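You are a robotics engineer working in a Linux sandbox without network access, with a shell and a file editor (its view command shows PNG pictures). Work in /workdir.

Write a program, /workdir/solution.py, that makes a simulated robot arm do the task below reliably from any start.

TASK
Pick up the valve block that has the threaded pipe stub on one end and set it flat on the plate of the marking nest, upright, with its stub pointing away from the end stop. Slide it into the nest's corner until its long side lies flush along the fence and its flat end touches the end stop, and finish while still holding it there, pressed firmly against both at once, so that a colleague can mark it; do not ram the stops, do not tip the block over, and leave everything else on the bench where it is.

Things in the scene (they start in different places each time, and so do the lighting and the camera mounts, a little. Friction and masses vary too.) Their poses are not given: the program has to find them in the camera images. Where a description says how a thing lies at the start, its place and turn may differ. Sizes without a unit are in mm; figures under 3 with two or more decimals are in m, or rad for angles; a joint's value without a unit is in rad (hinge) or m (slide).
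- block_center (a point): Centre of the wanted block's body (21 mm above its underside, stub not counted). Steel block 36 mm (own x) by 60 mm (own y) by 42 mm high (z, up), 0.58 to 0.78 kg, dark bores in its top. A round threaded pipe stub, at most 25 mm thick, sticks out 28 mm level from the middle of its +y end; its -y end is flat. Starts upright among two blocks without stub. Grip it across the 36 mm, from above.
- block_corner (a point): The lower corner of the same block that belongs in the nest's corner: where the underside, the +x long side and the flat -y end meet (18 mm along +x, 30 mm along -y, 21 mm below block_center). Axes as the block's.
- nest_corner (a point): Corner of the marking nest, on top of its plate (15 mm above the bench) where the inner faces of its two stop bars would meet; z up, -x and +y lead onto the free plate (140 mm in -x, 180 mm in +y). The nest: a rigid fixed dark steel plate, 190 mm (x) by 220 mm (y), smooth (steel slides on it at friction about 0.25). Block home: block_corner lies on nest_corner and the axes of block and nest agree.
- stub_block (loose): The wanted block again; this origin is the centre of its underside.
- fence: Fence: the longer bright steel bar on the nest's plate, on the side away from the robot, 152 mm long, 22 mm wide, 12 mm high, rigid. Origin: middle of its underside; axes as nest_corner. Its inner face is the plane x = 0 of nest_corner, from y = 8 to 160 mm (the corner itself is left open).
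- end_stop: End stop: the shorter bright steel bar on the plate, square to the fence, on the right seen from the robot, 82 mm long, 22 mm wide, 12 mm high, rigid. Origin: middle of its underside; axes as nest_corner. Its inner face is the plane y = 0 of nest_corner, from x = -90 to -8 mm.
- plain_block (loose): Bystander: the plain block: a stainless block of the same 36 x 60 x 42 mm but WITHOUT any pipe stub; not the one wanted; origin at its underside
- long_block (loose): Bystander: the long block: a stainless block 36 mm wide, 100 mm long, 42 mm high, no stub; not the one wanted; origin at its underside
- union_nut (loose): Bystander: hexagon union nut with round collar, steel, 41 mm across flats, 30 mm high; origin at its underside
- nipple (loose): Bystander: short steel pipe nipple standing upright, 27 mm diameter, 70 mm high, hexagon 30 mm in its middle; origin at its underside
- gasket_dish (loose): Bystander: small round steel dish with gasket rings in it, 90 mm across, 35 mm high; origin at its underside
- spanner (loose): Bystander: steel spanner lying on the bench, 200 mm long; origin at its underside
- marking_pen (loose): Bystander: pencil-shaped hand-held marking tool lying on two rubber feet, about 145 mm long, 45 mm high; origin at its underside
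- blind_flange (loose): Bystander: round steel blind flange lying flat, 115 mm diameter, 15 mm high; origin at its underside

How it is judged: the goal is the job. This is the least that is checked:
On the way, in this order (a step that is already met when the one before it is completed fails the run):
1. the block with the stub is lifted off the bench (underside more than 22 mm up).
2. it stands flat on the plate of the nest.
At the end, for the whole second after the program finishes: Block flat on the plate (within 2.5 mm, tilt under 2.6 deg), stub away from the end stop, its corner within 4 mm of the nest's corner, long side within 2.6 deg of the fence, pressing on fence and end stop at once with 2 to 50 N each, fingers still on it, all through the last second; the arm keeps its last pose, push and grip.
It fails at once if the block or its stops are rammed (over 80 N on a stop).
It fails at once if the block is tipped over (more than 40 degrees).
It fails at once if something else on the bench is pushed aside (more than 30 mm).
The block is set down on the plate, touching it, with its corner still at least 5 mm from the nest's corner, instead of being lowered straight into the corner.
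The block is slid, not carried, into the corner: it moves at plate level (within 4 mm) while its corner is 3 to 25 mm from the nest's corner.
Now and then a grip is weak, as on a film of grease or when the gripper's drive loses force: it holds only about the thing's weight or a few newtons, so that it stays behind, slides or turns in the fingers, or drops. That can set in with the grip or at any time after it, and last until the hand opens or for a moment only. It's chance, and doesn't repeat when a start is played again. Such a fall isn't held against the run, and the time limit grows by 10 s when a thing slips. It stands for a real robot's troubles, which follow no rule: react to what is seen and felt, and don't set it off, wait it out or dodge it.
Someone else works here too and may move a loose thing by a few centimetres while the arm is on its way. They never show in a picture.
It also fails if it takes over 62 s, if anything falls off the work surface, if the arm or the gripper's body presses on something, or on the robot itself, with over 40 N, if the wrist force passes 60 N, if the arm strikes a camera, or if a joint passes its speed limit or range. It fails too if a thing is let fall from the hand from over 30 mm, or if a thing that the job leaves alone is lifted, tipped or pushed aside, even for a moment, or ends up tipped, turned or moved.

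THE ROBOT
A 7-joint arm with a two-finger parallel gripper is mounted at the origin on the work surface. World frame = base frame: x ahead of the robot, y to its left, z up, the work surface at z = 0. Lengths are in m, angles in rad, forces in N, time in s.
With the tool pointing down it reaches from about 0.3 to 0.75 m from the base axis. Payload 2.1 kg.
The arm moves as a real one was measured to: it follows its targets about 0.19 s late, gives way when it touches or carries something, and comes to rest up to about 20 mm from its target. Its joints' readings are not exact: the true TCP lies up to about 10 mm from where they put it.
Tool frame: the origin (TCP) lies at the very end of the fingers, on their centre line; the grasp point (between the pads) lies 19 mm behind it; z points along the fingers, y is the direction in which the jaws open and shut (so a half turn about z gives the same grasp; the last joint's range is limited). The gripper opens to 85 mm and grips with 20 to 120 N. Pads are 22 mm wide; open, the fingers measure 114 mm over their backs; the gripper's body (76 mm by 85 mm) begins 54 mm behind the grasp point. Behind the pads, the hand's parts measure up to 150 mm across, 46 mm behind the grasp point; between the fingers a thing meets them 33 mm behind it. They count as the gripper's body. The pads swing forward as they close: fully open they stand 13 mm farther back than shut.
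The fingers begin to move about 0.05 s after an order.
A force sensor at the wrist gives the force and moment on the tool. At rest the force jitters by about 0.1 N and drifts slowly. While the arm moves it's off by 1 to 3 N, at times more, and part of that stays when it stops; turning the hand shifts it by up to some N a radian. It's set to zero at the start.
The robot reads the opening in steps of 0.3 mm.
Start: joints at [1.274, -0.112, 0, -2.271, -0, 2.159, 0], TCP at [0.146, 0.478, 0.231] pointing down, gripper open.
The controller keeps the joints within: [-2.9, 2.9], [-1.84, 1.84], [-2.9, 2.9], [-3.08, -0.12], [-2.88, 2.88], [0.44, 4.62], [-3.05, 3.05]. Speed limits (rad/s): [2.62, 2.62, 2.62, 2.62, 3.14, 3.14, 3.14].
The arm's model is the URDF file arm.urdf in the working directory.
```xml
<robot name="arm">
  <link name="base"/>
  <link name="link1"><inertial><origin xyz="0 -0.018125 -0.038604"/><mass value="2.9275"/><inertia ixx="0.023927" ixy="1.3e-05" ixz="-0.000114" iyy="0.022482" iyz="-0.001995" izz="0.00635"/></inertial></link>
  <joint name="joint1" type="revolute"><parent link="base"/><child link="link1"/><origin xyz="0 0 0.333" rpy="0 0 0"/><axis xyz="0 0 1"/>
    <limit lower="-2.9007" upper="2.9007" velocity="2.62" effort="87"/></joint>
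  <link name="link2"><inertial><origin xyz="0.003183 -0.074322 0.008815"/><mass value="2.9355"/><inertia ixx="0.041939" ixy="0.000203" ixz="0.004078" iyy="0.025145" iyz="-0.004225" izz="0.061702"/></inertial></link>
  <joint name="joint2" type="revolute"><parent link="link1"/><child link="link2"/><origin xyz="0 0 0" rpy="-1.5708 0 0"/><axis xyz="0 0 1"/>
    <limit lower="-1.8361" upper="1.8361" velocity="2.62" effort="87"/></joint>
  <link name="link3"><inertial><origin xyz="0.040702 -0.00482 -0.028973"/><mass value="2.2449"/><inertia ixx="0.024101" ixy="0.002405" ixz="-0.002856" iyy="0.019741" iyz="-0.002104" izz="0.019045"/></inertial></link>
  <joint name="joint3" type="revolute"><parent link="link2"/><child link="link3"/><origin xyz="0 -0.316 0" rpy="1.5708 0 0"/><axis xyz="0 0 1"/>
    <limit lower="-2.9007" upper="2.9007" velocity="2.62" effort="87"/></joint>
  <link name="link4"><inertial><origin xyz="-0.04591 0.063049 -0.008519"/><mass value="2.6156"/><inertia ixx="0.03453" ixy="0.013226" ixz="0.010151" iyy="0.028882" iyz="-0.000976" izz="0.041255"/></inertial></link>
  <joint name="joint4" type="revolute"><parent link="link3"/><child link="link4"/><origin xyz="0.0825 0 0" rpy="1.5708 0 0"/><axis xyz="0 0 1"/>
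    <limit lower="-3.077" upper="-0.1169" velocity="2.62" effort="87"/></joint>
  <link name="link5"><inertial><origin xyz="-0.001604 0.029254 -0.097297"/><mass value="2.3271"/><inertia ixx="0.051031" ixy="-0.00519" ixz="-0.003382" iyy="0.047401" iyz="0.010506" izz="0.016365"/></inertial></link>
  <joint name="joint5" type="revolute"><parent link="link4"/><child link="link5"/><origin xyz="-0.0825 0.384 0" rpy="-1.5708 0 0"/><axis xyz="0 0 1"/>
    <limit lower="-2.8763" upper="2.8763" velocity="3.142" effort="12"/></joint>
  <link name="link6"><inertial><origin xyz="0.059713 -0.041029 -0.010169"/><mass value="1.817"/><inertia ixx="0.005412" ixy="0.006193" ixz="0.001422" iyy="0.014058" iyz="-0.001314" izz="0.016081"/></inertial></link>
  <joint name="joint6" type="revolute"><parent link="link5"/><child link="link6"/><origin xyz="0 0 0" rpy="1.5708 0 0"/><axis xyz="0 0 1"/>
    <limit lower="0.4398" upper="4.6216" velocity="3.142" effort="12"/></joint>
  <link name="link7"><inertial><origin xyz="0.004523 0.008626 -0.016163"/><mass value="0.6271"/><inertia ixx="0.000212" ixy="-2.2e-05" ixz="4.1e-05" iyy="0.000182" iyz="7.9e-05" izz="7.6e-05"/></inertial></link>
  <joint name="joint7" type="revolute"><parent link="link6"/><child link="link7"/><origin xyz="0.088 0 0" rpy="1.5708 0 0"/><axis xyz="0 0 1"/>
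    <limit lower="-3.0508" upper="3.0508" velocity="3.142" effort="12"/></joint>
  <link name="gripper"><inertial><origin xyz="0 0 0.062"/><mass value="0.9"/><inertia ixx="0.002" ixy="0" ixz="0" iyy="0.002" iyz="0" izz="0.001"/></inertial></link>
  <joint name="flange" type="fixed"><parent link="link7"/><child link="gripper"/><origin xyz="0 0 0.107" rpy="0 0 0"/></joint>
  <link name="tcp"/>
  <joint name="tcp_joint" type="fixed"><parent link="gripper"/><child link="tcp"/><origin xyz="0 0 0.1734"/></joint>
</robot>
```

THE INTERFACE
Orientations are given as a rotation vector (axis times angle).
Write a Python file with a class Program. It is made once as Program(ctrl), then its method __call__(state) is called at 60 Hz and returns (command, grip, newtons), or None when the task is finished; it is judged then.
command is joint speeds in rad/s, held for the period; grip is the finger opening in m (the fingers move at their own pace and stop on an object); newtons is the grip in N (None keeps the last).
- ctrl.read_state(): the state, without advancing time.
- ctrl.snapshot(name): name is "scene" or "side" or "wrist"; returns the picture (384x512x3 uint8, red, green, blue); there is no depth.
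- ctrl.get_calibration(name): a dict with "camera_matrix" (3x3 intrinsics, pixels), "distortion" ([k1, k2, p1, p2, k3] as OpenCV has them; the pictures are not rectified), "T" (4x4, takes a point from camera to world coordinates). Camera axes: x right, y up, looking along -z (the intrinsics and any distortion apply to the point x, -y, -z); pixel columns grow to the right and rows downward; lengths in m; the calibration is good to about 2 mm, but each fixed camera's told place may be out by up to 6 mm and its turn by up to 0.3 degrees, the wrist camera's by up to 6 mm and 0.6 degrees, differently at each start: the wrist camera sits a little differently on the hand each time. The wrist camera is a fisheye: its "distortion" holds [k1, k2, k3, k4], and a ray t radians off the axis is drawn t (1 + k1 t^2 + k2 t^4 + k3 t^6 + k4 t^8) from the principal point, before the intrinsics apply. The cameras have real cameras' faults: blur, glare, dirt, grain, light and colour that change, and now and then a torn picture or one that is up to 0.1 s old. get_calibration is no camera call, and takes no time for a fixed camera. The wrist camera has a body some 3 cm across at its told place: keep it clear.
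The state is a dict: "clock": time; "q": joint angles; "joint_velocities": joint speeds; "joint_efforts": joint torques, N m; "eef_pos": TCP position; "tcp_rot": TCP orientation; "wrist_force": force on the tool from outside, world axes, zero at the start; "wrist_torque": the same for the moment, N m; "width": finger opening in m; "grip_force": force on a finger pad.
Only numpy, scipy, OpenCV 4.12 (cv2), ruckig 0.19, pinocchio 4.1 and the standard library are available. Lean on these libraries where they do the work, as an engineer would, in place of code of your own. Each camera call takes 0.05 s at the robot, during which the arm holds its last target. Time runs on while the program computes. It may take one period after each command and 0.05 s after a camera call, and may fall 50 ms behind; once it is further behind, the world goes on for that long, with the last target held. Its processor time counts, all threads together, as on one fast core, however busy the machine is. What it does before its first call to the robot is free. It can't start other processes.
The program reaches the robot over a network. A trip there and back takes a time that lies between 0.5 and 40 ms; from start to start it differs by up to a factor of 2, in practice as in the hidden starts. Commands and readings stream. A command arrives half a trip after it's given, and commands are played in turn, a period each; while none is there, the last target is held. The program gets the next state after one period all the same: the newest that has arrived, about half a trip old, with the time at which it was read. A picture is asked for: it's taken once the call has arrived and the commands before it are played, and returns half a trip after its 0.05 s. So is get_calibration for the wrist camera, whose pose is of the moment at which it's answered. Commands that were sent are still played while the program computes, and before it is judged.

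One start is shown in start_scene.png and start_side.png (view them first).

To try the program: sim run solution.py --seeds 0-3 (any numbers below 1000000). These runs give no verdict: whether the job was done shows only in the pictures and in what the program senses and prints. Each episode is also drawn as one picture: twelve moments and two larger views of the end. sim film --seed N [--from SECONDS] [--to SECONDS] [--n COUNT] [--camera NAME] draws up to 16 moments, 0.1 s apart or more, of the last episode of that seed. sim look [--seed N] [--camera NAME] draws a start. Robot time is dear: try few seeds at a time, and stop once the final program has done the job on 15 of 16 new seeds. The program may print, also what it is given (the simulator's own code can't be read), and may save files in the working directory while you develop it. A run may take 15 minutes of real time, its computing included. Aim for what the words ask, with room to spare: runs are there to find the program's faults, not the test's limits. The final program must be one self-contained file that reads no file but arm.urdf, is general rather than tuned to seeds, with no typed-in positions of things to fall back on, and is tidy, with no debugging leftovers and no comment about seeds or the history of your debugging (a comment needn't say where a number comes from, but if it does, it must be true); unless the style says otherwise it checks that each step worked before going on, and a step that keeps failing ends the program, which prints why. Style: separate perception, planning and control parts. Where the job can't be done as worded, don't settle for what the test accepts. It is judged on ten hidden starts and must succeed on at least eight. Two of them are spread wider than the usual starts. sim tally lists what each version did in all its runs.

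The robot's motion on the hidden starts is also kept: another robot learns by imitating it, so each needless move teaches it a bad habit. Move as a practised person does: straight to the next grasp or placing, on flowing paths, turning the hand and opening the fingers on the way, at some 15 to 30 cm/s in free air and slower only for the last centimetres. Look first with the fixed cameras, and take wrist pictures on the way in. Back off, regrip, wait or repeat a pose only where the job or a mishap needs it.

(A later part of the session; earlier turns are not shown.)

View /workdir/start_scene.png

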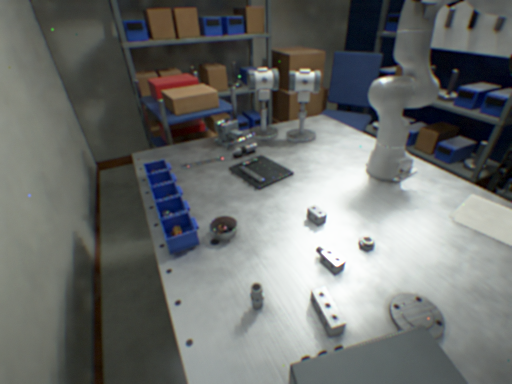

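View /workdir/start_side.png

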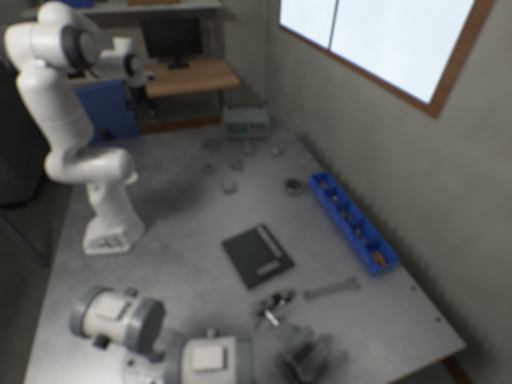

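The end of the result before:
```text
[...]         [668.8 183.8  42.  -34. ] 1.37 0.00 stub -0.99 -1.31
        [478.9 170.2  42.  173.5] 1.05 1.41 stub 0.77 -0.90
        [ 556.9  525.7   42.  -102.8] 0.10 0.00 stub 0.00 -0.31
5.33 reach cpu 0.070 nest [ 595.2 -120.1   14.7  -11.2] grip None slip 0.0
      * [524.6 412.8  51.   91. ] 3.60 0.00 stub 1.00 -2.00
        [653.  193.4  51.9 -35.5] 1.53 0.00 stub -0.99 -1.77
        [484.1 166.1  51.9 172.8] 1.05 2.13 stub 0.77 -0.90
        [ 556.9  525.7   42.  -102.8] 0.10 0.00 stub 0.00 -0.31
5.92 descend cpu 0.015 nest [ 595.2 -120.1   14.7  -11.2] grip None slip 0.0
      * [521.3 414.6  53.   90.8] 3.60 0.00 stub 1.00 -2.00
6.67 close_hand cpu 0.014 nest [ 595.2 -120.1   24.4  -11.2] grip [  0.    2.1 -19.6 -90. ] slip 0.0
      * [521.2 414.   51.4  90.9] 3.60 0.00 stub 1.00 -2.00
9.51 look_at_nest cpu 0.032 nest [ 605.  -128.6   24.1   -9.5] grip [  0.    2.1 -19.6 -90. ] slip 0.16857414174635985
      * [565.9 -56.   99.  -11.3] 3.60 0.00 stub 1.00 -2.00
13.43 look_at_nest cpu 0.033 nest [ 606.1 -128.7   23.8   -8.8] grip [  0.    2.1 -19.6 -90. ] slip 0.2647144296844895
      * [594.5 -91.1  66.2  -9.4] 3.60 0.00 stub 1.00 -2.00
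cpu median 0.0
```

```bash
cd /workdir/dev && export OMP_NUM_THREADS=1; cat pics.py track.py replay.py; python pics.py 7 0; python pl.py 9
```

View /workdir/dev/b.png

View /workdir/dev/a.png

```text
import sys
from util import *
d=pickle.load(open(f'/workdir/dev/data/r_{sys.argv[1]}.pkl','rb')); ims=[]
for p in d['pics']:
    if p['name']=='wrist' and p['st']['clock']>float(sys.argv[2]):
        im=cv2.resize(p['im'][130:290,166:346],None,fx=2.7,fy=2.7,interpolation=cv2.INTER_CUBIC); im=(255*(im/255.)**.7).astype('u1')
        cv2.putText(im,'%.2f %s'%(p['st']['clock'],p['phase']),(4,16),0,.6,(255,0,0),2); ims.append(im)
save('b',grid(ims[:12],4))
exec(open('replay.py').read().split("if __name__")[0])
for s,d in runs([int(a) for a in sys.argv[1:]]):
    V=views(d); sc=Scene(); sc.find_nest([V[0][1],V[1][1]]); mid=np.r_[WORKSPACE[0],.042]
    sc.update_blocks(V[0][1],mid,WORKSPACE[1],1.); sc.update_blocks(V[2][1],mid,WORKSPACE[1],.15); b=sc.wanted(); T=truth(d); o=f'{s}: '
    for p,v in V[3:8]:
        if p['phase']!='reach': break
        t=time.time(); sc.update_blocks(v,b.pose[:3],(.3,.3),.8); b=sc.wanted(); f,n=refine_block(v,b.pose); t=time.time()-t
        o+=f"[{np.linalg.norm(b.pose[:2]-T[:2])*1e3:.0f}mm {b.stub[0]:.1f}/{b.stub[1]:.1f} {'S' if sc.surely_wanted(b) else '-'} n{n} {t*1e3:.0f}ms] "
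    print(o,'safe z err %.0f'%((sc.safe_top_height()-T[2])*1e3))
import os,sys,pickle,glob,time; os.chdir('/workdir'); sys.path.insert(0,'.'); sys.dont_write_bytecode=True
import solution as S
from solution import *
from util import save,grid
cv2.setNumThreads(1)
np.set_printoptions(precision=2,suppress=True,linewidth=200)
U=np.array([1e3,1e3,1e3,57.3])
def views(d):
    arm=Arm(); cam=Cameras(None,arm); cam.lens=d['cal']['wrist']; cam.mount=d['mount']; out=[]
    for p in d['pics']:
        if p['name']!='wrist': out.append((p,View(p['im'],d['cal'][p['name']]))); continue
        arm.states.clear()
        for l in d['log']:
            if l['clock']<p['st']['clock']: arm.update(l)
        arm.update(p['st']); out.append((p,cam.posed(p['im'])))
    return out
def runs(seeds=None):
    for s in seeds or sorted(int(f.split('_')[-1][:-4]) for f in glob.glob('dev/data/r_*.pkl')):
        yield s,pickle.load(open(f'dev/data/r_{s}.pkl','rb'))
def truth(d):
    for p in d['pics']:
        if p.get('grip') is not None: return [b[0] for b in p['blocks'] if b[3]][0]
    return np.array([.524,.415,.047,1.576])
if __name__=='__main__':
  for s,d in runs([int(a) for a in sys.argv[1:]]):
    T=truth(d); print('seed',s,T*U)
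    for p,v in views(d)[3:]:
        if p['phase'] not in('reach','descend','close_hand'): break
        B=find_blocks(v,T[:3],(.1,.1)); B=[b for b in B if np.linalg.norm(b.pose[:2]-T[:2])<.06]
        txt=''
        for b in B:
            pose=Block(T).aligned(b.pose); t=time.time(); r=refine_block(v,pose)[0]; t=time.time()-t
            txt+=f' | {"L" if b.long else "S"} {b.score:.2f} {((pose-T)*U).round(0)} fit {None if r is None else ((r-T)*U).round(1)} stub {stub_evidence(v,pose):.2f} {stub_evidence(v,pose+[0,0,0,np.pi]):.2f}'
        print('  %.2f %s fp %.1f'%(p['st']['clock'],p['phase'][:5],v.footprint(T[:3])*1e3),'DAZ'*int(v.dazzled(place(T,BODY[4:]*.7))),txt)
        if p['phase']=='close_hand': break
[('survey', 0.2), ('fly', 0.45), ('descend', 3.38), ('close_hand', 3.99), ('lift', 4.36), ('carry', 4.72), ('set_down', 6.72), ('let_go', 7.41), ('descend', 7.92), ('close_hand', 8.31), ('slide_home', 8.68), ('let_go', 11.36), ('descend', 11.88), ('close_hand', 12.26), ('slide_home', 12.62), ('job', 14.12)]
0.20 survey cpu 0.476 nest [624.6 -69.4  14.2  11.9] grip None slip 0.0
        [627.7 203.6  42.  169.9] 0.00 0.64 stub 0.00 0.00
        [433.8 154.6  42.  154.5] 0.62 0.00 stub -0.47 -0.72
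      * [535.6 342.4  42.   37.2] 0.49 0.00 stub 0.40 -0.69
1.47 reach cpu 0.037 nest [624.6 -69.4  14.2  11.9] grip None slip 0.0
        [634.3 195.   42.  169.2] 0.00 1.11 stub 0.00 0.00
        [435.2 150.4  42.  154.1] 1.41 0.00 stub -1.09 -1.40
      * [537.1 341.3  42.   37.9] 1.08 0.00 stub 0.80 -1.14
2.07 reach cpu 0.067 nest [624.6 -69.4  14.2  11.9] grip None slip 0.0
        [639.5 198.4  42.  170.8] 0.00 2.11 stub 0.00 0.00
        [437.4 149.9  42.  156. ] 2.43 0.00 stub -1.63 -2.00
      * [535.9 334.1  42.   39.3] 1.87 0.00 stub 1.75 -2.00
        [762.8 537.8  42.  -97.8] 0.13 0.00 stub -0.05 -0.18
2.27 reach cpu 0.061 nest [624.6 -69.4  14.2  11.9] grip None slip 0.0
        [639.4 198.8  42.  172.2] 0.00 3.11 stub 0.00 0.00
        [437.4 147.8  42.  156.6] 2.99 0.00 stub -2.00 -2.00
      * [526.4 331.5  42.   39.1] 2.56 0.00 stub 2.00 -2.00
        [ 742.   539.1   42.  -103.1] 0.13 0.11 stub -0.05 -0.18
2.77 reach cpu 0.060 nest [624.6 -69.4  14.2  11.9] grip None slip 0.0
        [638.  198.2  42.  170.9] 0.00 4.07 stub 0.00 0.00
        [437.5 146.4  42.  156.9] 3.65 0.00 stub -2.00 -2.00
      * [521.7 330.5  42.   36.4] 2.83 0.00 stub 2.00 -2.00
        [ 742.   539.1   42.  -103.1] 0.13 0.11 stub -0.05 -0.18
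3.38 reach cpu 0.058 nest [624.6 -69.4  14.2  11.9] grip None slip 0.0
        [640.2 215.7  42.  172.2] 0.81 4.07 stub 0.12 -0.70
        [438.4 147.5  42.  157.2] 4.33 0.00 stub -2.00 -2.00
      * [524.  326.4  53.8  36.4] 2.83 0.00 stub 2.00 -2.00
        [ 745.2  541.3   42.  -103.2] 0.14 0.11 stub -0.21 -0.33
4.36 close_hand cpu 0.014 nest [624.6 -69.4  26.8  11.9] grip [  0.    3.5 -23.9  90. ] slip 0.0
      * [525.1 327.3  53.8  36.7] 2.83 0.00 stub 2.00 -2.00
6.72 look_at_nest cpu 0.033 nest [631.5 -74.4  26.3  13.1] grip [  0.    3.5 -23.9  90. ] slip 1.373401399534435
      * [571.7 -22.5 103.2  11.2] 2.83 0.00 stub 2.00 -2.00
7.92 reach cpu 0.055 nest [631.5 -74.4  26.3  13.1] grip None slip 1.373401399534435
        [640.2 215.7  42.  172.2] 0.81 4.07 stub 0.12 -0.70
        [438.4 147.5  42.  157.2] 4.33 0.00 stub -2.00 -2.00
      * [572.4 -17.3  62.2  14.2] 3.61 0.00 stub 2.00 -2.00
        [ 745.2  541.3   42.  -103.2] 0.14 0.11 stub -0.21 -0.33
8.68 close_hand cpu 0.015 nest [631.5 -74.4  26.3  13.1] grip [  0.2   3.4 -23.2  90. ] slip 1.373401399534435
      * [573.1 -17.4  62.2  14.1] 3.61 0.00 stub 2.00 -2.00
11.36 look_at_nest cpu 0.037 nest [632.9 -74.3  25.7  13. ] grip [  0.2   3.4 -23.2  90. ] slip 3.030054871148915
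      * [610.3 -49.2  60.5  13.1] 3.61 0.00 stub 2.00 -2.00
11.88 reach cpu 0.049 nest [632.9 -74.3  25.7  13. ] grip None slip 3.030054871148915
        [640.2 215.7  42.  172.2] 0.81 4.07 stub 0.12 -0.70
        [438.4 147.5  42.  157.2] 4.33 0.00 stub -2.00 -2.00
      * [608.5 -46.3  61.8  13. ] 4.29 0.00 stub 2.00 -2.00
        [ 745.2  541.3   42.  -103.2] 0.14 0.11 stub -0.21 -0.33
        [ 826.3 -290.    67.7 -148.6] 0.04 0.00 stub 0.00 -0.05
12.62 close_hand cpu 0.016 nest [632.9 -74.3  25.7  13. ] grip [  0.2   0.9 -24.6  90. ] slip 3.030054871148915
      * [608.2 -46.1  61.5  13.2] 4.29 0.00 stub 2.00 -2.00
14.12 look_at_nest cpu 0.038 nest [633.  -73.7  25.1  13.4] grip [  0.2   0.9 -24.6  90. ] slip 0.23334017058849219
      * [609.6 -46.9  61.8  13. ] 4.29 0.00 stub 2.00 -2.00
cpu median 0.0
```

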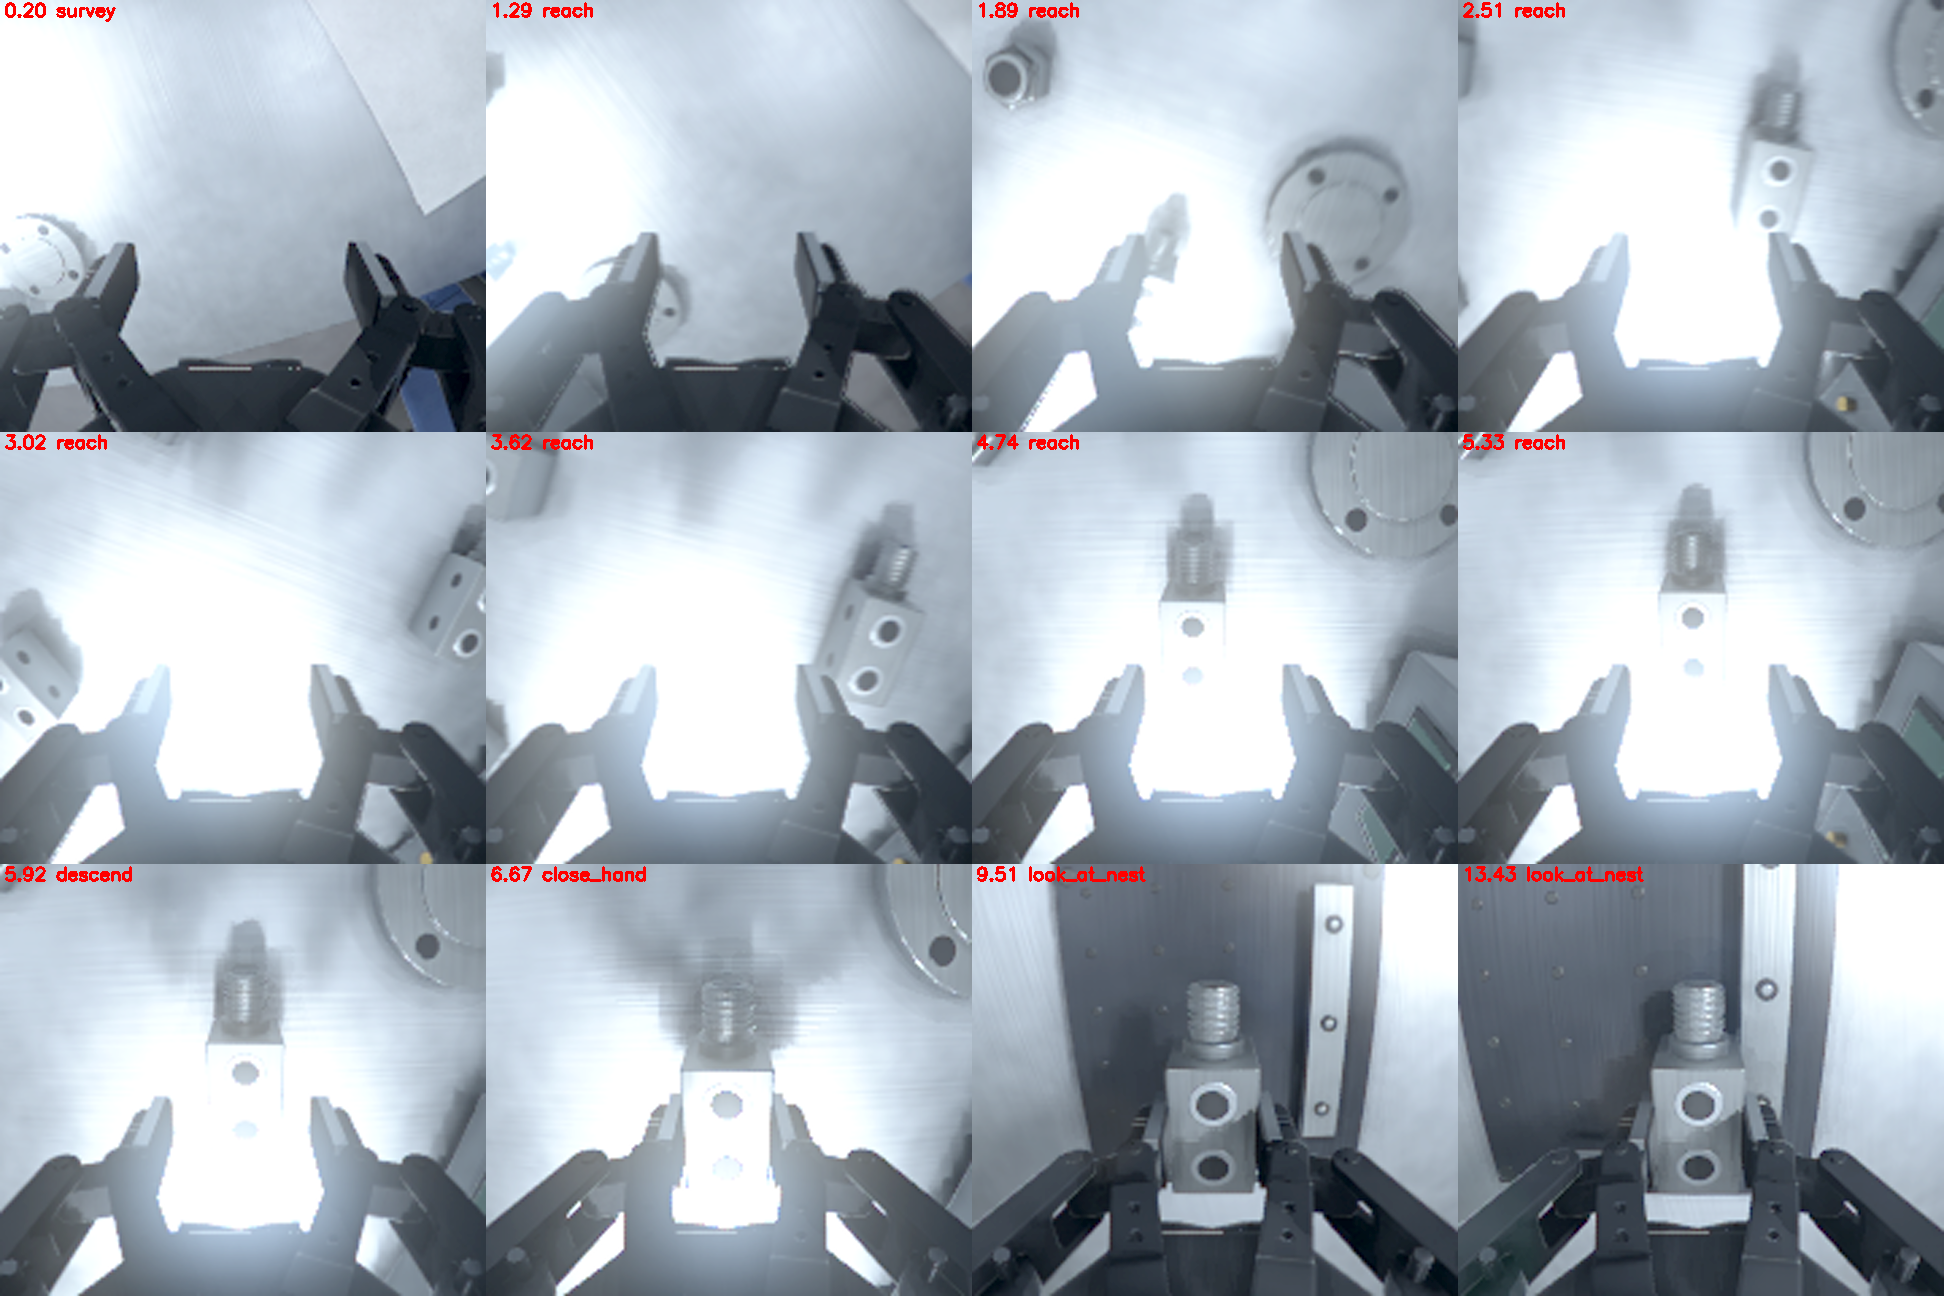

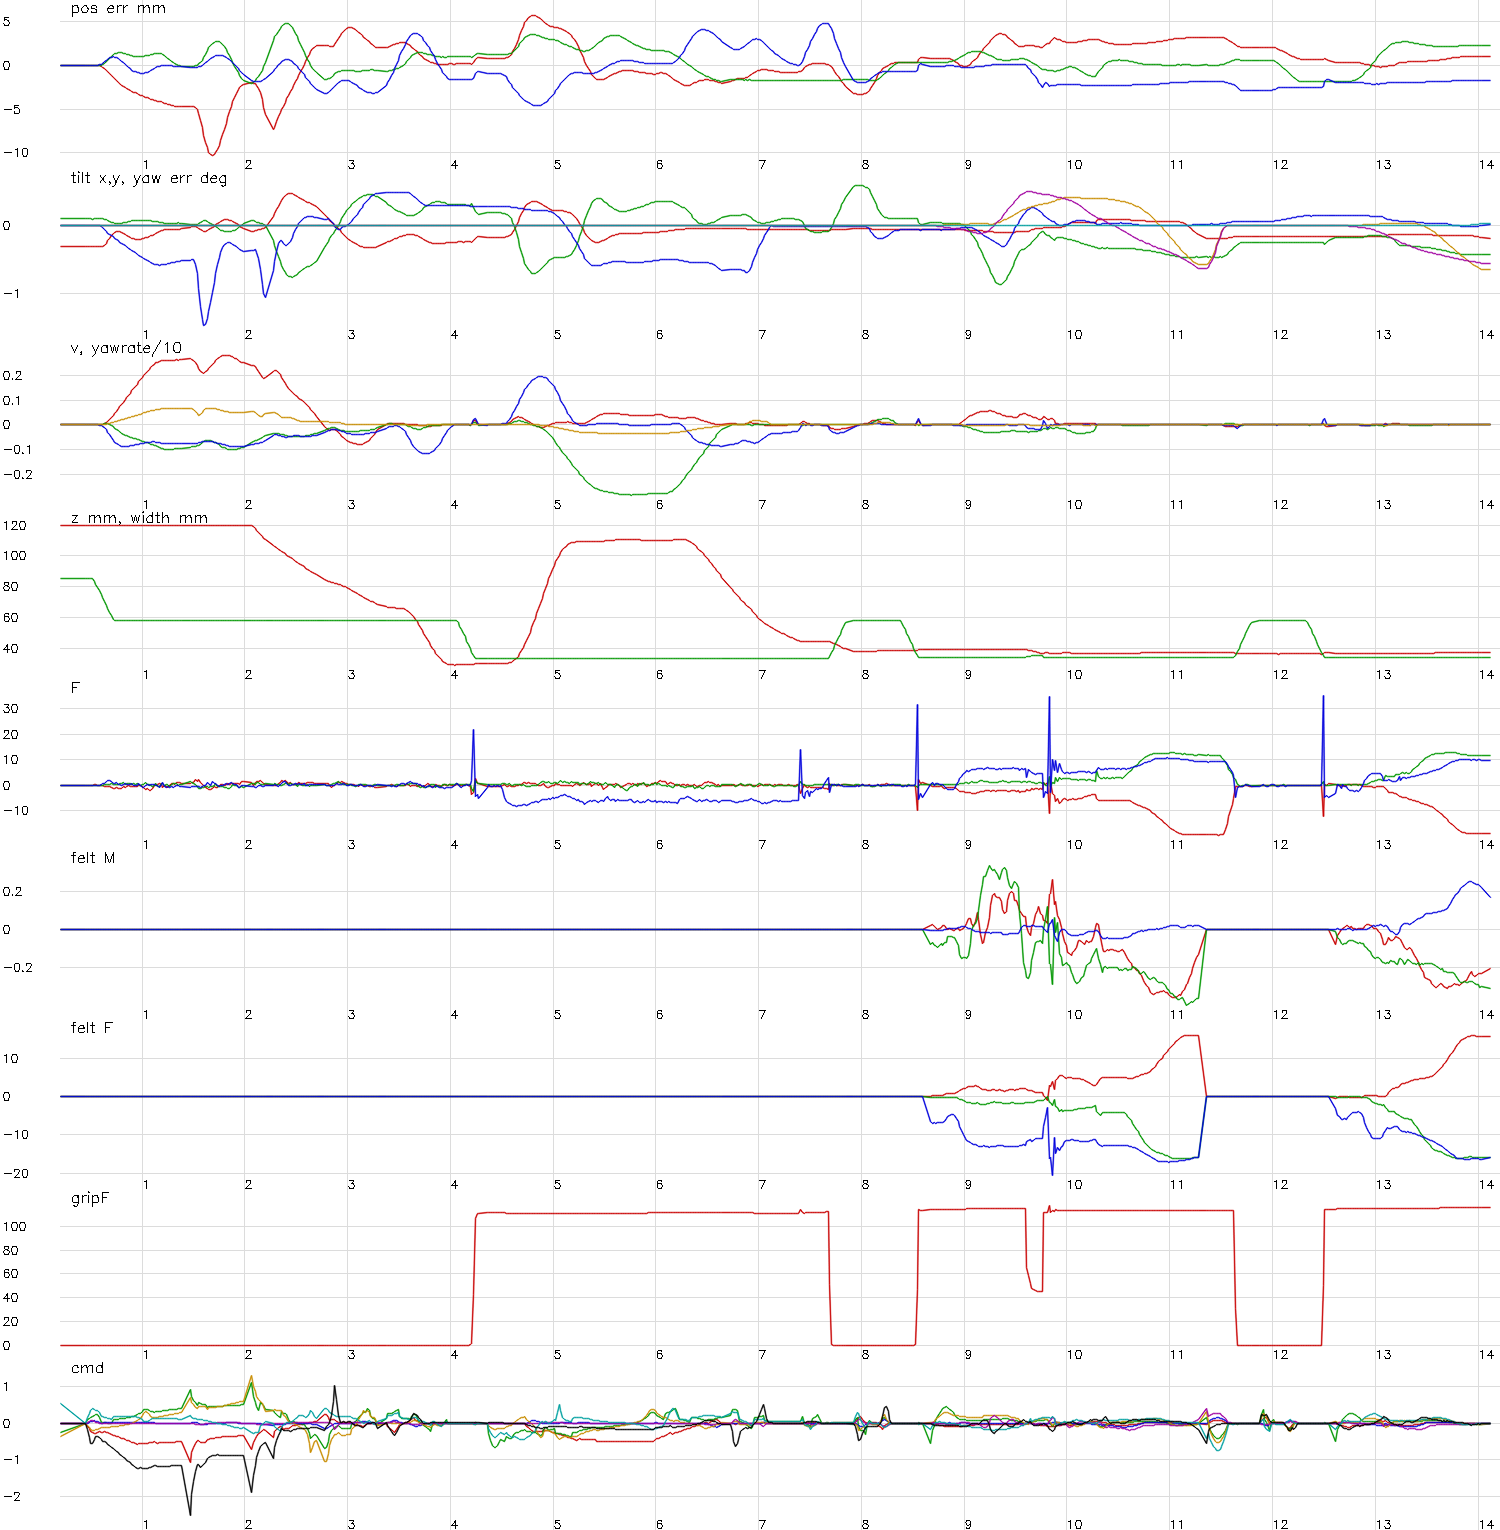

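```bash
cd /workdir/dev && export OMP_NUM_THREADS=1; python pics.py 9 2.5; python replay.py 9 7
```

View /workdir/dev/b.png

```text
seed 9 [525.1  327.28  53.81  36.67]
  1.47 reach fp 2.9   | S 1.48 [20. 20.  0.  5.] fit [15.4 19.9  4.5  3.8] stub 0.44 -0.47
  2.07 reach fp 1.6   | S 1.69 [16. -1.  0.  4.] fit [17.1  1.  -5.8  5.3] stub 0.93 -0.97
  2.27 reach fp 1.4   | S 1.53 [-3.  2.  0.  4.] fit [-3.4  2.6 -6.3  2.5] stub 0.95 -1.00
  2.77 reach fp 1.6 DAZ  | S 1.05 [ 0. -1.  0. -2.] fit [-0.2 -0.3  0.  -2.2] stub 0.75 -0.97
  3.38 reach fp 1.4 DAZ 
  4.36 close fp 1.2 DAZ  | S 1.36 [-2. -1.  0.  0.] fit [-2.2 -0.8  0.   0.2] stub 0.40 -1.00
seed 7 [521.17 414.04  51.41  90.94]
  1.29 reach fp 4.2 DAZ  | S 0.71 [ 20. -11.   0.  -4.] fit [ 19.5 -10.5   0.   -3.7] stub 0.17 -0.11
  1.89 reach fp 2.7  
  2.51 reach fp 1.7   | S 1.36 [0. 0. 0. 2.] fit None stub 0.18 -0.64
  3.02 reach fp 2.1   | S 1.73 [-2. -6.  0.  2.] fit [-0.9 -2.  -5.6  2.2] stub 0.67 -0.86
  3.62 reach fp 1.7   | S 1.87 [-4.  7.  0. -1.] fit [-3.   6.4 -0.9 -0.2] stub 0.60 0.00
  4.74 reach fp 1.7 DAZ  | S 1.33 [ 2.  1.  0. -1.] fit [ 2.   0.6  0.6 -0.2] stub -0.09 -0.71
  5.33 reach fp 1.6 DAZ  | S 1.38 [ 2. -1.  0. -1.] fit [ 3.4 -1.2 -0.4  0.1] stub 0.20 -0.75
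  5.92 desce fp 1.4 DAZ  | S 1.28 [ 1.  1.  0. -1.] fit [ 0.1  0.5  1.6 -0.1] stub 0.17 -0.70
  6.67 close fp 1.3 DAZ  | S 1.65 [-1.  0.  0.  2.] fit [-0.2 -0.1  0.2  0.1] stub 0.36 -0.43
```

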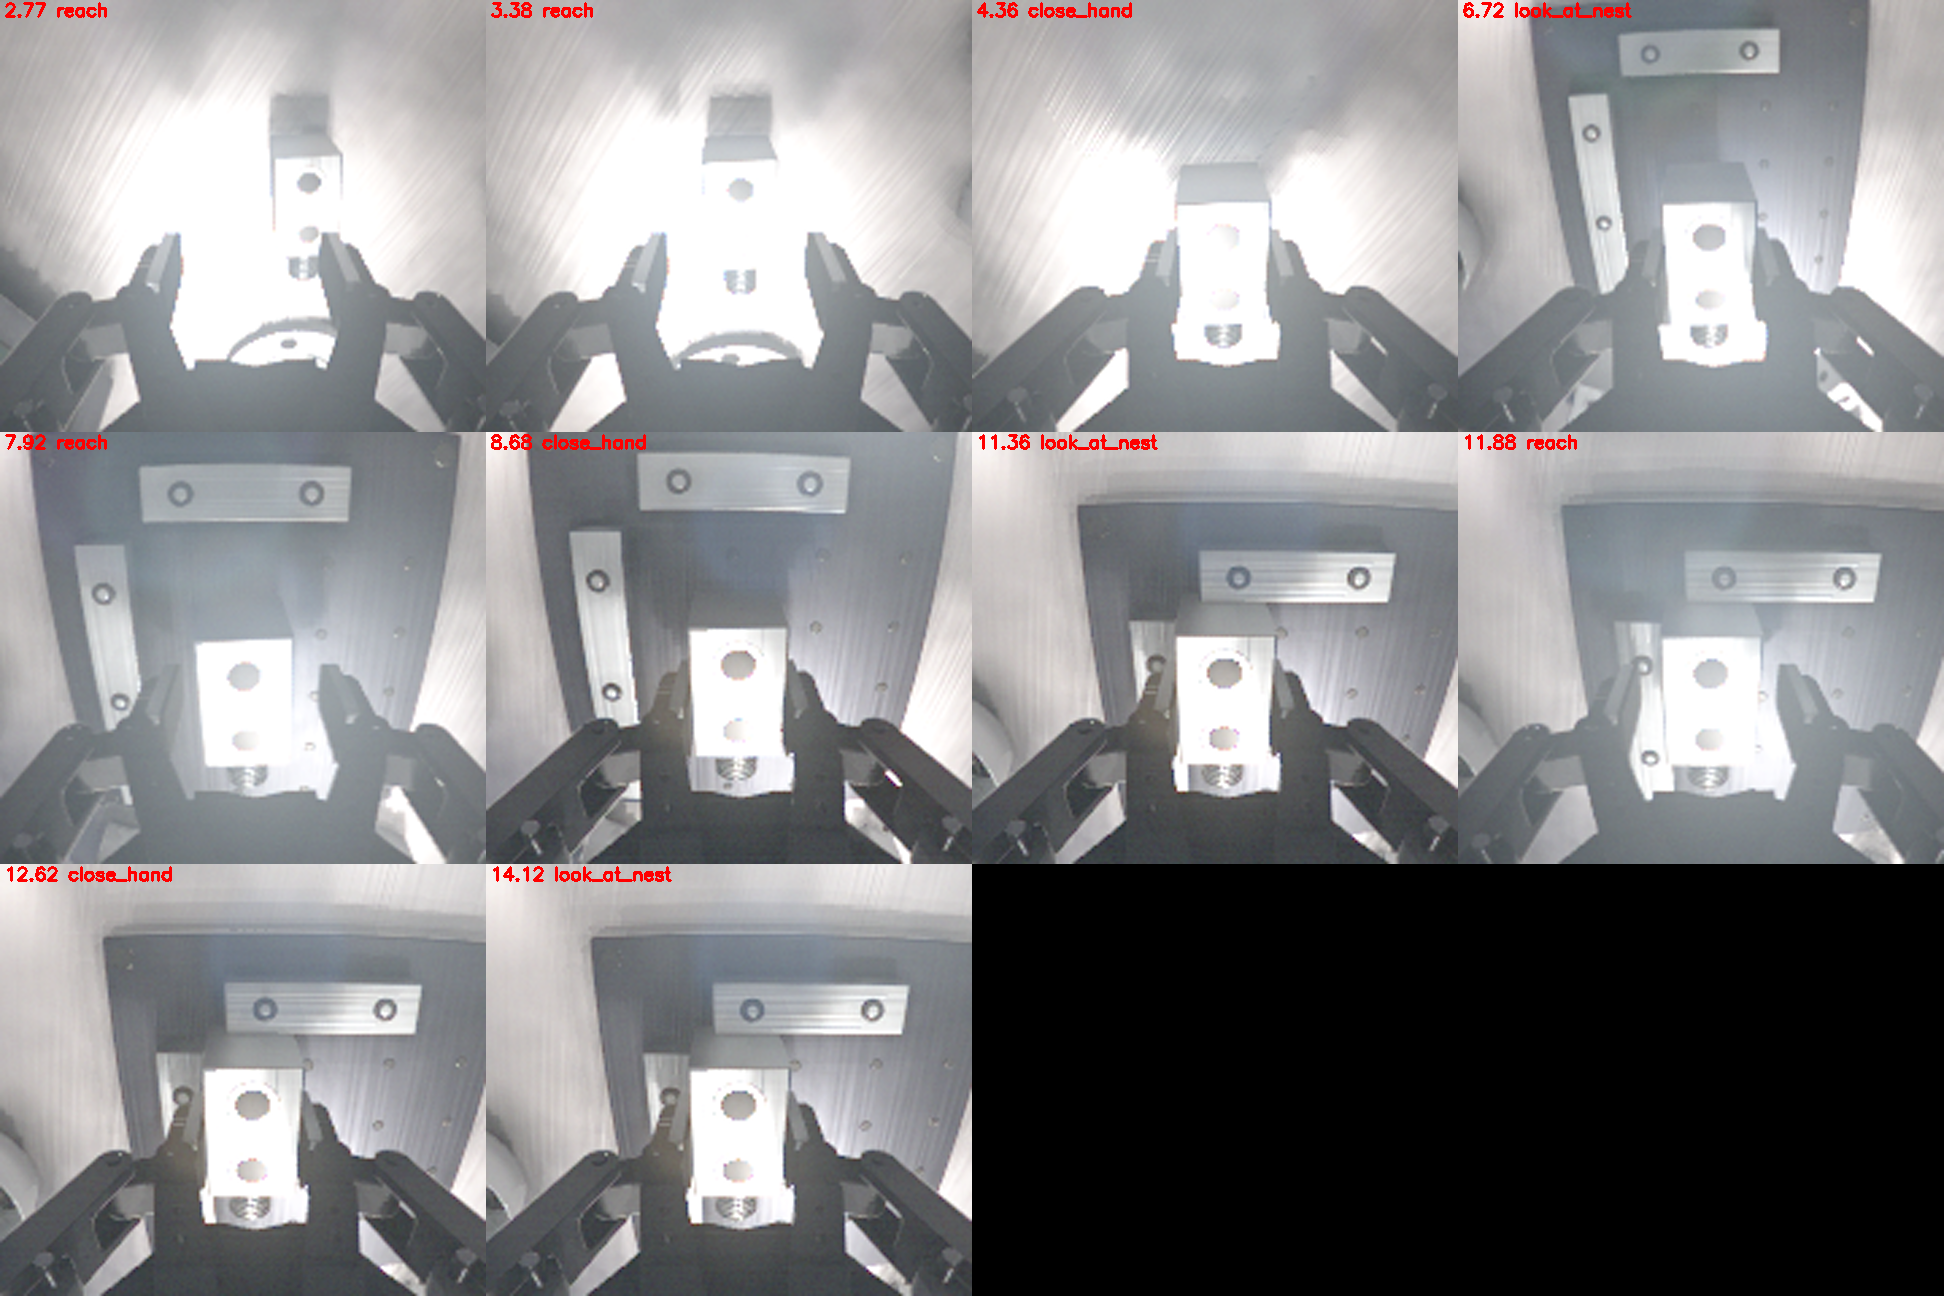

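```bash
cd /workdir/dev && export OMP_NUM_THREADS=1; cat paths.py first.py ed.py; python paths.py 14 15 16 17 18 19
```

View /workdir/dev/a.png

```text
import sys
from util import *
ims=[]
for s in sys.argv[1:]:
    d=pickle.load(open(f'/workdir/dev/data/r_{s}.pkl','rb')); L=d['log']; h=np.array([l['hand'] for l in L]); t=np.array([l['clock'] for l in L]); w=np.array([l['width'] for l in L])
    im=np.full((230,1900,3),255,'u1'); P=lambda a,b,c:cv2.polylines(im,[(np.c_[a,b]*16).astype('i4')],False,c,1,cv2.LINE_AA,4)
    P(5+(.5-h[:,1])*350,225-(h[:,0]-.12)*350,(0,0,0))
    dist=np.r_[0,np.cumsum(np.linalg.norm(np.diff(h[:,:2],axis=0),axis=1))]; P(340+dist*450,220-h[:,2]*900,(0,0,200))
    v=np.linalg.norm(np.gradient(h[:,:3],t+1e-9*np.arange(len(t)),axis=0),axis=1); x=950+t*55
    P(x,220-v*500,(200,0,0)); P(x,120-h[:,3]*35,(0,150,0)); P(x,220-w*1000,(150,150,150)); P(x,220-np.linalg.norm([l['wrist_force'] for l in L],axis=1)*4,(200,140,0))
    for k in range(17): cv2.line(im,(950+55*k,222),(950+55*k,229),(0,0,0))
    cv2.putText(im,s,(2,16),0,.6,(0,0,0),2); im[-1]=0; ims.append(im)
    f=L[-1]; print(s,'lean',np.degrees(f['lean']).round(1),'felt',f['felt'].round(2),'max cpu',np.sort([l['cpu'] for l in L])[-3:].round(3),'pics',len(d['pics']))
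save('a',np.vstack(ims))
exec(open('replay.py').read().split("if __name__")[0])
from util import load
exec(open('dev/labels.py').read().split('def samples')[0])
def SE(st): return pin.SE3(pin.exp3(st['tcp_rot']),st['eef_pos']).homogeneous
for i in range(20):
    d=load(i); cal=d['wrist_cal']; told=np.linalg.inv(SE(d['st']))@cal['T']; m=calibrate_mount(View(d['wrist'][0],cal,told))
    sc=Scene(); V=[View(d[n][0],d[n+'_cal']) for n in('scene','side')]; sc.find_nest(V)
    w=View(d['wrist'][0],cal,m); w.hidden=hand_mask(w,.085); w.pose=w.oldest_pose=SE(d['st'])@m
    mid=np.r_[WORKSPACE[0],.042]; sc.update_blocks(V[0],mid,WORKSPACE[1],1.); sc.update_blocks(w,mid,WORKSPACE[1],.15); b=sc.wanted()
    ok=i in LAB and bool(np.linalg.norm(b.pose[:2]-LAB[i][0])<.04 and turn(b.pose[3])[:2,1]@LAB[i][1]>0)
    print(i,ok,b.stub,np.sort([b.merit for b in sc.blocks])[::-1][:3],end=' | ' if i%2==0 else '\n')
def sub(f,*pairs):
    s=open(f).read()
    for a,b in pairs:
        assert a in s,(f,a); s=s.replace(a,b)
    open(f,'w').write(s)
def cut(f,a,b,new):
    s=open(f).read(); i=s.index(a); j=len(s) if b is None else s.index(b,i); open(f,'w').write(s[:i]+new+s[j:])
14 lean [-0.8 -0.9  0.1] felt [ 15.07 -15.09 -14.8   -0.14  -0.24  -0.22] max cpu [0.064 0.073 0.404] pics 12
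15 lean [-2.1 -1.4  0. ] felt [ 17.21 -15.83 -16.29  -0.29  -0.18  -0.08] max cpu [0.069 0.073 0.439] pics 10
16 lean [-2.3 -0.5 -0. ] felt [ 16.28 -15.75 -15.48  -0.25  -0.25   0.12] max cpu [0.042 0.057 0.358] pics 11
17 lean [-0.7 -0.9 -0.1] felt [ 14.6  -15.27 -13.88  -0.16  -0.26  -0.06] max cpu [0.06  0.069 0.335] pics 12
18 lean [ 0.  -0.6  0.1] felt [ 14.65 -15.94 -14.19  -0.32  -0.14  -0.03] max cpu [0.035 0.054 0.394] pics 10
19 lean [-0.7 -0.8  0.5] felt [ 14.33 -14.55 -13.19  -0.13  -0.21   0.15] max cpu [0.047 0.076 0.412] pics 10
```

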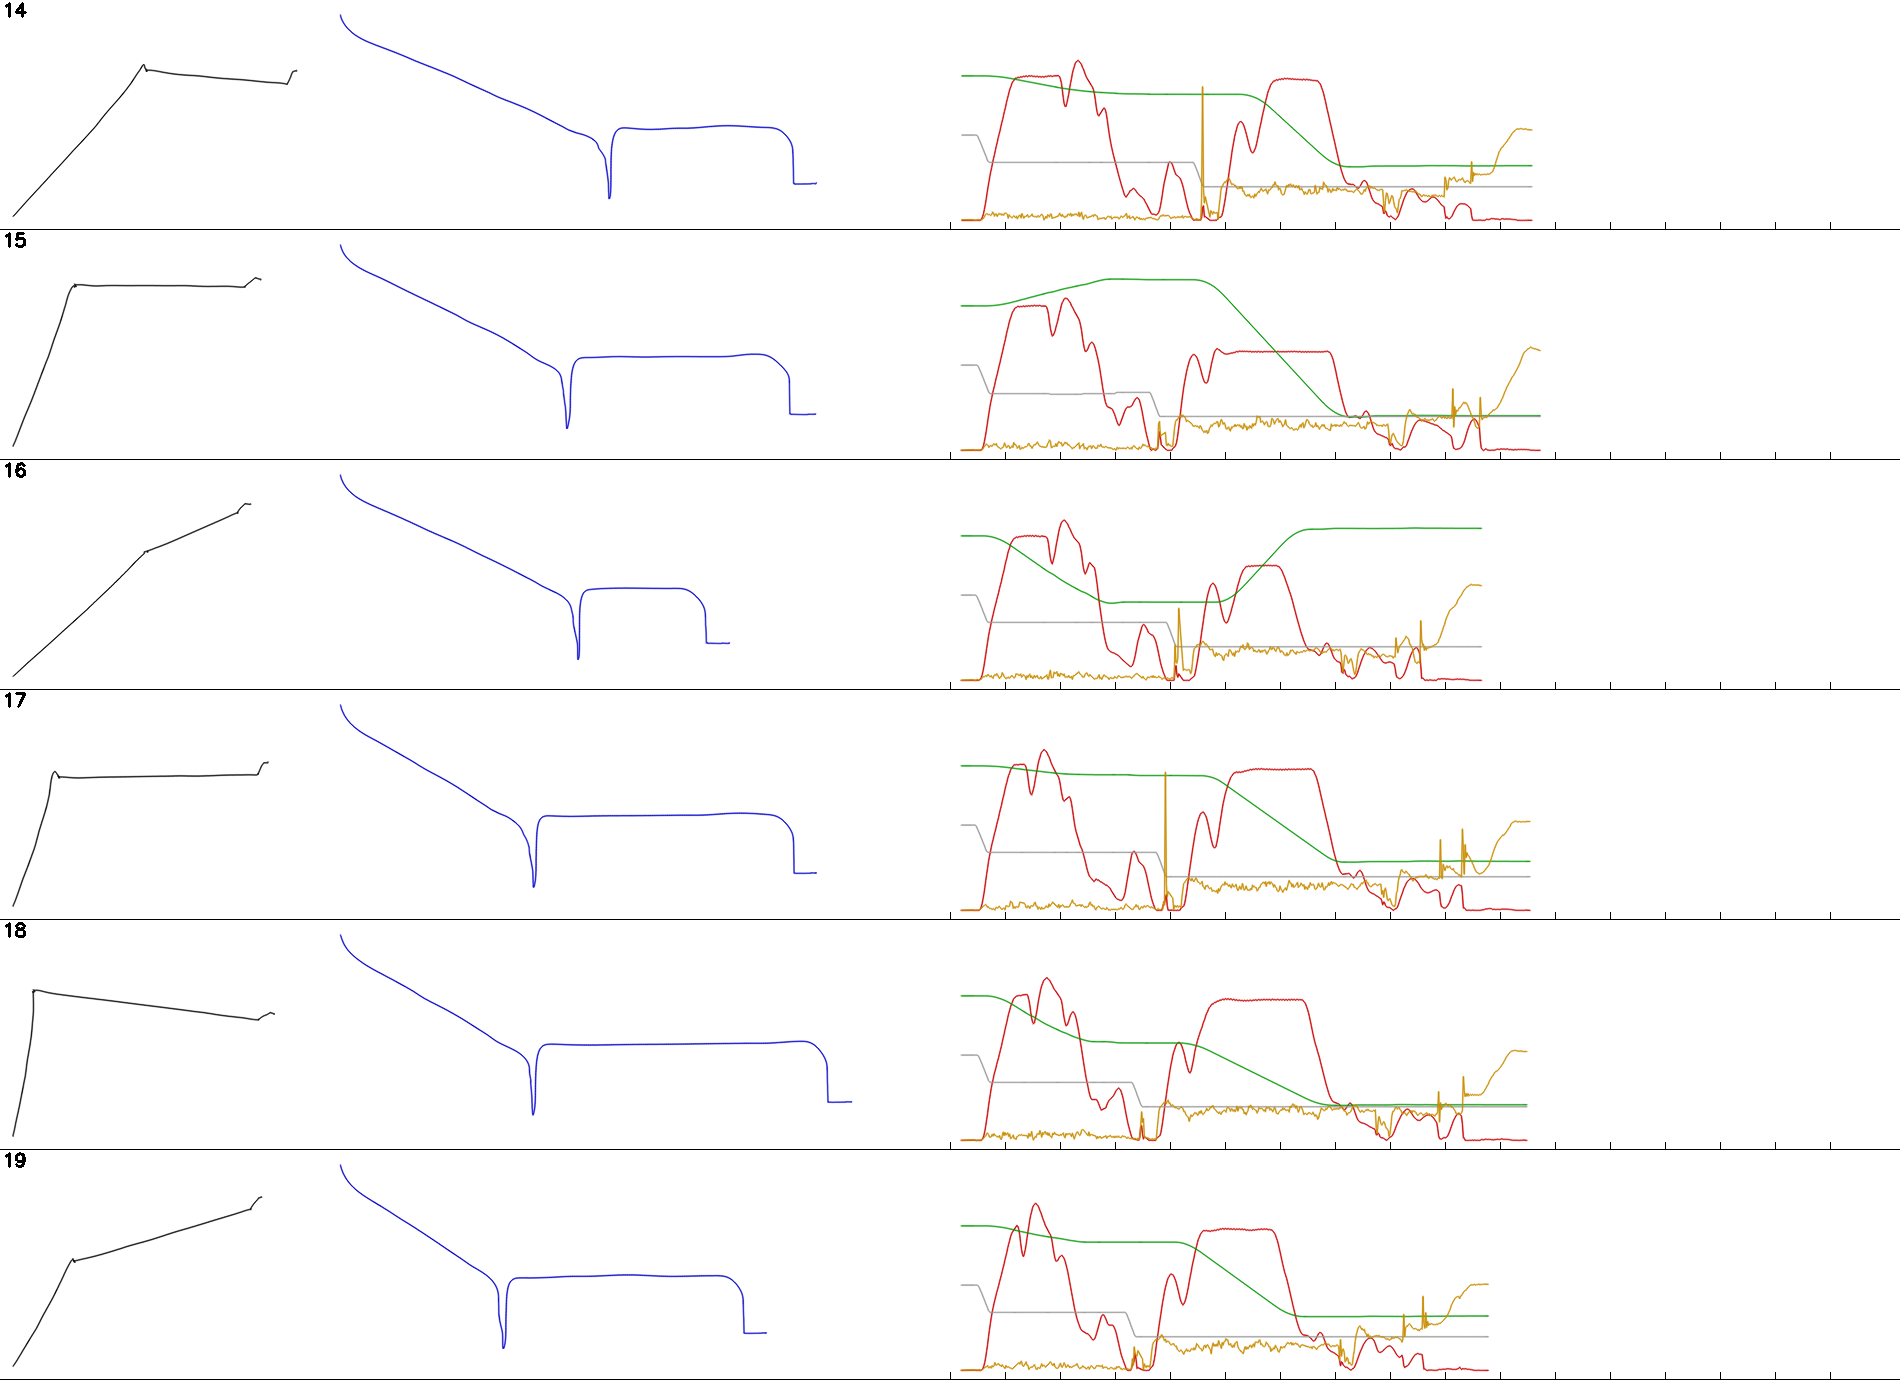

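```bash
cd /workdir/dev && export OMP_NUM_THREADS=1; python replay.py 14 16 17 18 15; for s in 14 16 17; do python pl.py $s | grep -A0 -E '^\[|\*' | head -9; done
```

```text
seed 14 [563.94  98.99  47.78 132.55]
  1.97 reach fp 3.3   | S 1.66 [11.  4.  0. -1.] fit [ 1.7  7.4  9.1 -1. ] stub 0.58 -0.44
  2.57 reach fp 2.0   | S 1.47 [ 8. -4.  0.  2.] fit [ 8.7 -4.3 -0.7  0.4] stub 0.94 -0.70
  2.78 reach fp 1.7   | S 1.68 [ 6. -2.  0.  0.] fit [ 6.3 -3.3  0.4  0.4] stub 0.89 0.00
  3.05 reach fp 1.5   | S 1.70 [ 0. -1.  0.  0.] fit [ 0.3 -0.6 -0.5  0.5] stub 1.00 -0.62
  3.65 reach fp 1.5   | S 1.80 [-1.  0.  0.  0.] fit [-0.5 -0.  -0.3  0.1] stub 0.95 -0.44
  3.97 desce fp 1.4   | S 1.78 [-2. -2.  0.  0.] fit [-1.9 -0.6 -1.9  0.1] stub 0.87 -0.52
  4.72 close fp 1.3   | S 1.74 [ 0.  0.  0. -2.] fit [-0.2 -0.2 -0.1 -0.1] stub 1.00 -0.20
seed 16 [ 497.54   97.25   48.95 -125.69]
  1.73 reach fp 4.3   | S 1.52 [-9. 10.  0.  0.] fit [-17.3  14.8   7.6   1.1] stub 0.02 -0.57
  2.33 reach fp 2.7  
  2.62 reach fp 2.0   | S 1.67 [ 8. -8.  0. -1.] fit [ 7.4 -8.3  0.  -2.2] stub 0.35 -1.00
  3.17 reach fp 1.5   | S 1.83 [ 2.  1.  0. -1.] fit [ 2.5 -1.3 -2.7  0.6] stub 0.72 -0.95
  3.48 desce fp 1.4   | S 1.82 [ 1. -1.  0. -1.] fit [ 0.9 -1.8 -2.3  0. ] stub 0.70 -0.99
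  4.23 close fp 1.2   | S 2.00 [0. 1. 0. 0.] fit [ 0.2 -0.2 -0.3 -0. ] stub 0.61 -0.76
seed 17 [516.08 350.3   49.34 146.82]
  1.34 reach fp 3.5   | S 1.73 [17. -4.  0. -4.] fit [16.4 -3.9  0.1 -2. ] stub 0.58 -0.41
  1.93 reach fp 2.1   | S 1.72 [-2.  4.  0.  2.] fit [-3.4  3.5  3.2  1.2] stub 1.00 -0.39
  2.15 reach fp 1.8   | S 1.48 [0. 2. 0. 0.] fit None stub 1.00 0.12
  2.36 reach fp 1.6   | S 1.96 [ 3. -1.  0. -1.] fit [ 3.3  0.2 -2.2  0.7] stub 1.00 -0.51
  3.01 reach fp 1.4   | S 1.93 [-1.  0.  0.  3.] fit [-1.1  0.5 -0.2  0.2] stub 1.00 -0.34
  3.29 desce fp 1.4   | S 1.87 [-2. -2.  0.  3.] fit [-2.2 -0.3 -2.2  0.1] stub 1.00 -0.37
  4.04 close fp 1.3   | S 1.97 [0. 0. 0. 0.] fit [ 0.1  0.2 -0.3  0. ] stub 1.00 0.00
seed 18 [564.16 416.87  51.22  85.35]
  1.39 reach fp 4.6   | S 1.31 [-18. -22.   0.  -1.] fit [-32.  -21.5  11.2  -1.5] stub 0.53 -0.12
  1.98 reach fp 2.9   | S 1.39 [2. 4. 0. 2.] fit None stub 0.71 0.00
  2.64 reach fp 1.6   | S 1.90 [ 2. -1.  0. -1.] fit [ 0.3 -0.2  1.6  0.5] stub 1.00 -0.40
  2.83 desce fp 1.5   | S 1.79 [-2. -1.  0. -1.] fit [-0.7 -0.9 -2.9  0.5] stub 0.98 -0.42
  3.61 close fp 1.3   | S 1.67 [ 0. -1.  0. -1.] fit [ 0.3  0.  -0.3 -0. ] stub 1.00 -0.38
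seed 15 [601.81 303.23  48.13 205.81]
  1.73 reach fp 3.0   | S 1.89 [14.  7.  0.  1.] fit [7.4 6.6 6.  1.8] stub 0.58 -0.51
  2.33 reach fp 1.7   | S 2.09 [ 6.  2.  0. -0.] fit [4.9 0.2 3.5 1.3] stub 1.00 -0.59
  2.93 reach fp 1.5   | S 1.73 [ 1. -1.  0. -2.] fit [ 0.8 -2.3  1.1 -0.1] stub 1.00 -0.73
  3.17 desce fp 1.4   | S 1.71 [ 0. -1.  0.  1.] fit [ 0.2 -1.2 -0.8 -0.1] stub 1.00 -0.68
  3.91 close fp 1.3   | S 1.78 [0. 1. 0. 1.] fit [ 0.   0.  -0.1 -0.2] stub 1.00 0.00
[('survey', 0.2), ('fly', 0.42), ('descend', 3.65), ('close_hand', 4.35), ('lift', 4.72), ('carry', 5.12), ('set_down', 7.29), ('slide_home', 7.88), ('job', 10.57)]
--
      * [561.6 105.   42.  129.1] 0.38 0.00 stub 0.09 -0.37
--
      * [573.7 107.7  42.  132.4] 1.05 0.00 stub 0.59 -0.82
--
      * [571.3 104.8  42.  133.1] 1.66 0.00 stub 1.39 -1.50
--
      * [569.7 102.2  42.  131.9] 2.47 0.00 stub 2.00 -1.50
[('survey', 0.19), ('fly', 0.41), ('descend', 3.17), ('close_hand', 3.87), ('lift', 4.23), ('carry', 4.62), ('set_down', 6.6), ('slide_home', 7.12), ('job', 9.66)]
--
      * [ 480.   111.5   42.  -128.5] 0.44 0.00 stub 0.01 -0.53
--
      * [ 492.2  108.1   42.  -127.3] 0.92 0.00 stub 0.02 -1.08
--
      * [ 492.2  108.1   42.  -127.3] 0.92 0.00 stub 0.02 -1.08
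--
      * [ 498.1  104.4   42.  -125. ] 1.74 0.00 stub 0.35 -2.00
[('survey', 0.19), ('fly', 0.39), ('descend', 3.01), ('close_hand', 3.67), ('lift', 4.04), ('carry', 4.42), ('set_down', 7.21), ('slide_home', 7.86), ('job', 10.54)]
--
      * [515.3 350.9  42.  146.8] 1.09 0.00 stub 0.68 -1.00
--
      * [524.2 357.3  42.  146.1] 1.79 0.00 stub 1.24 -1.40
--
      * [521.  355.7  42.  147.8] 2.62 0.00 stub 2.00 -1.83
--
      * [520.  354.1  42.  148.4] 3.21 0.00 stub 2.00 -1.76
```

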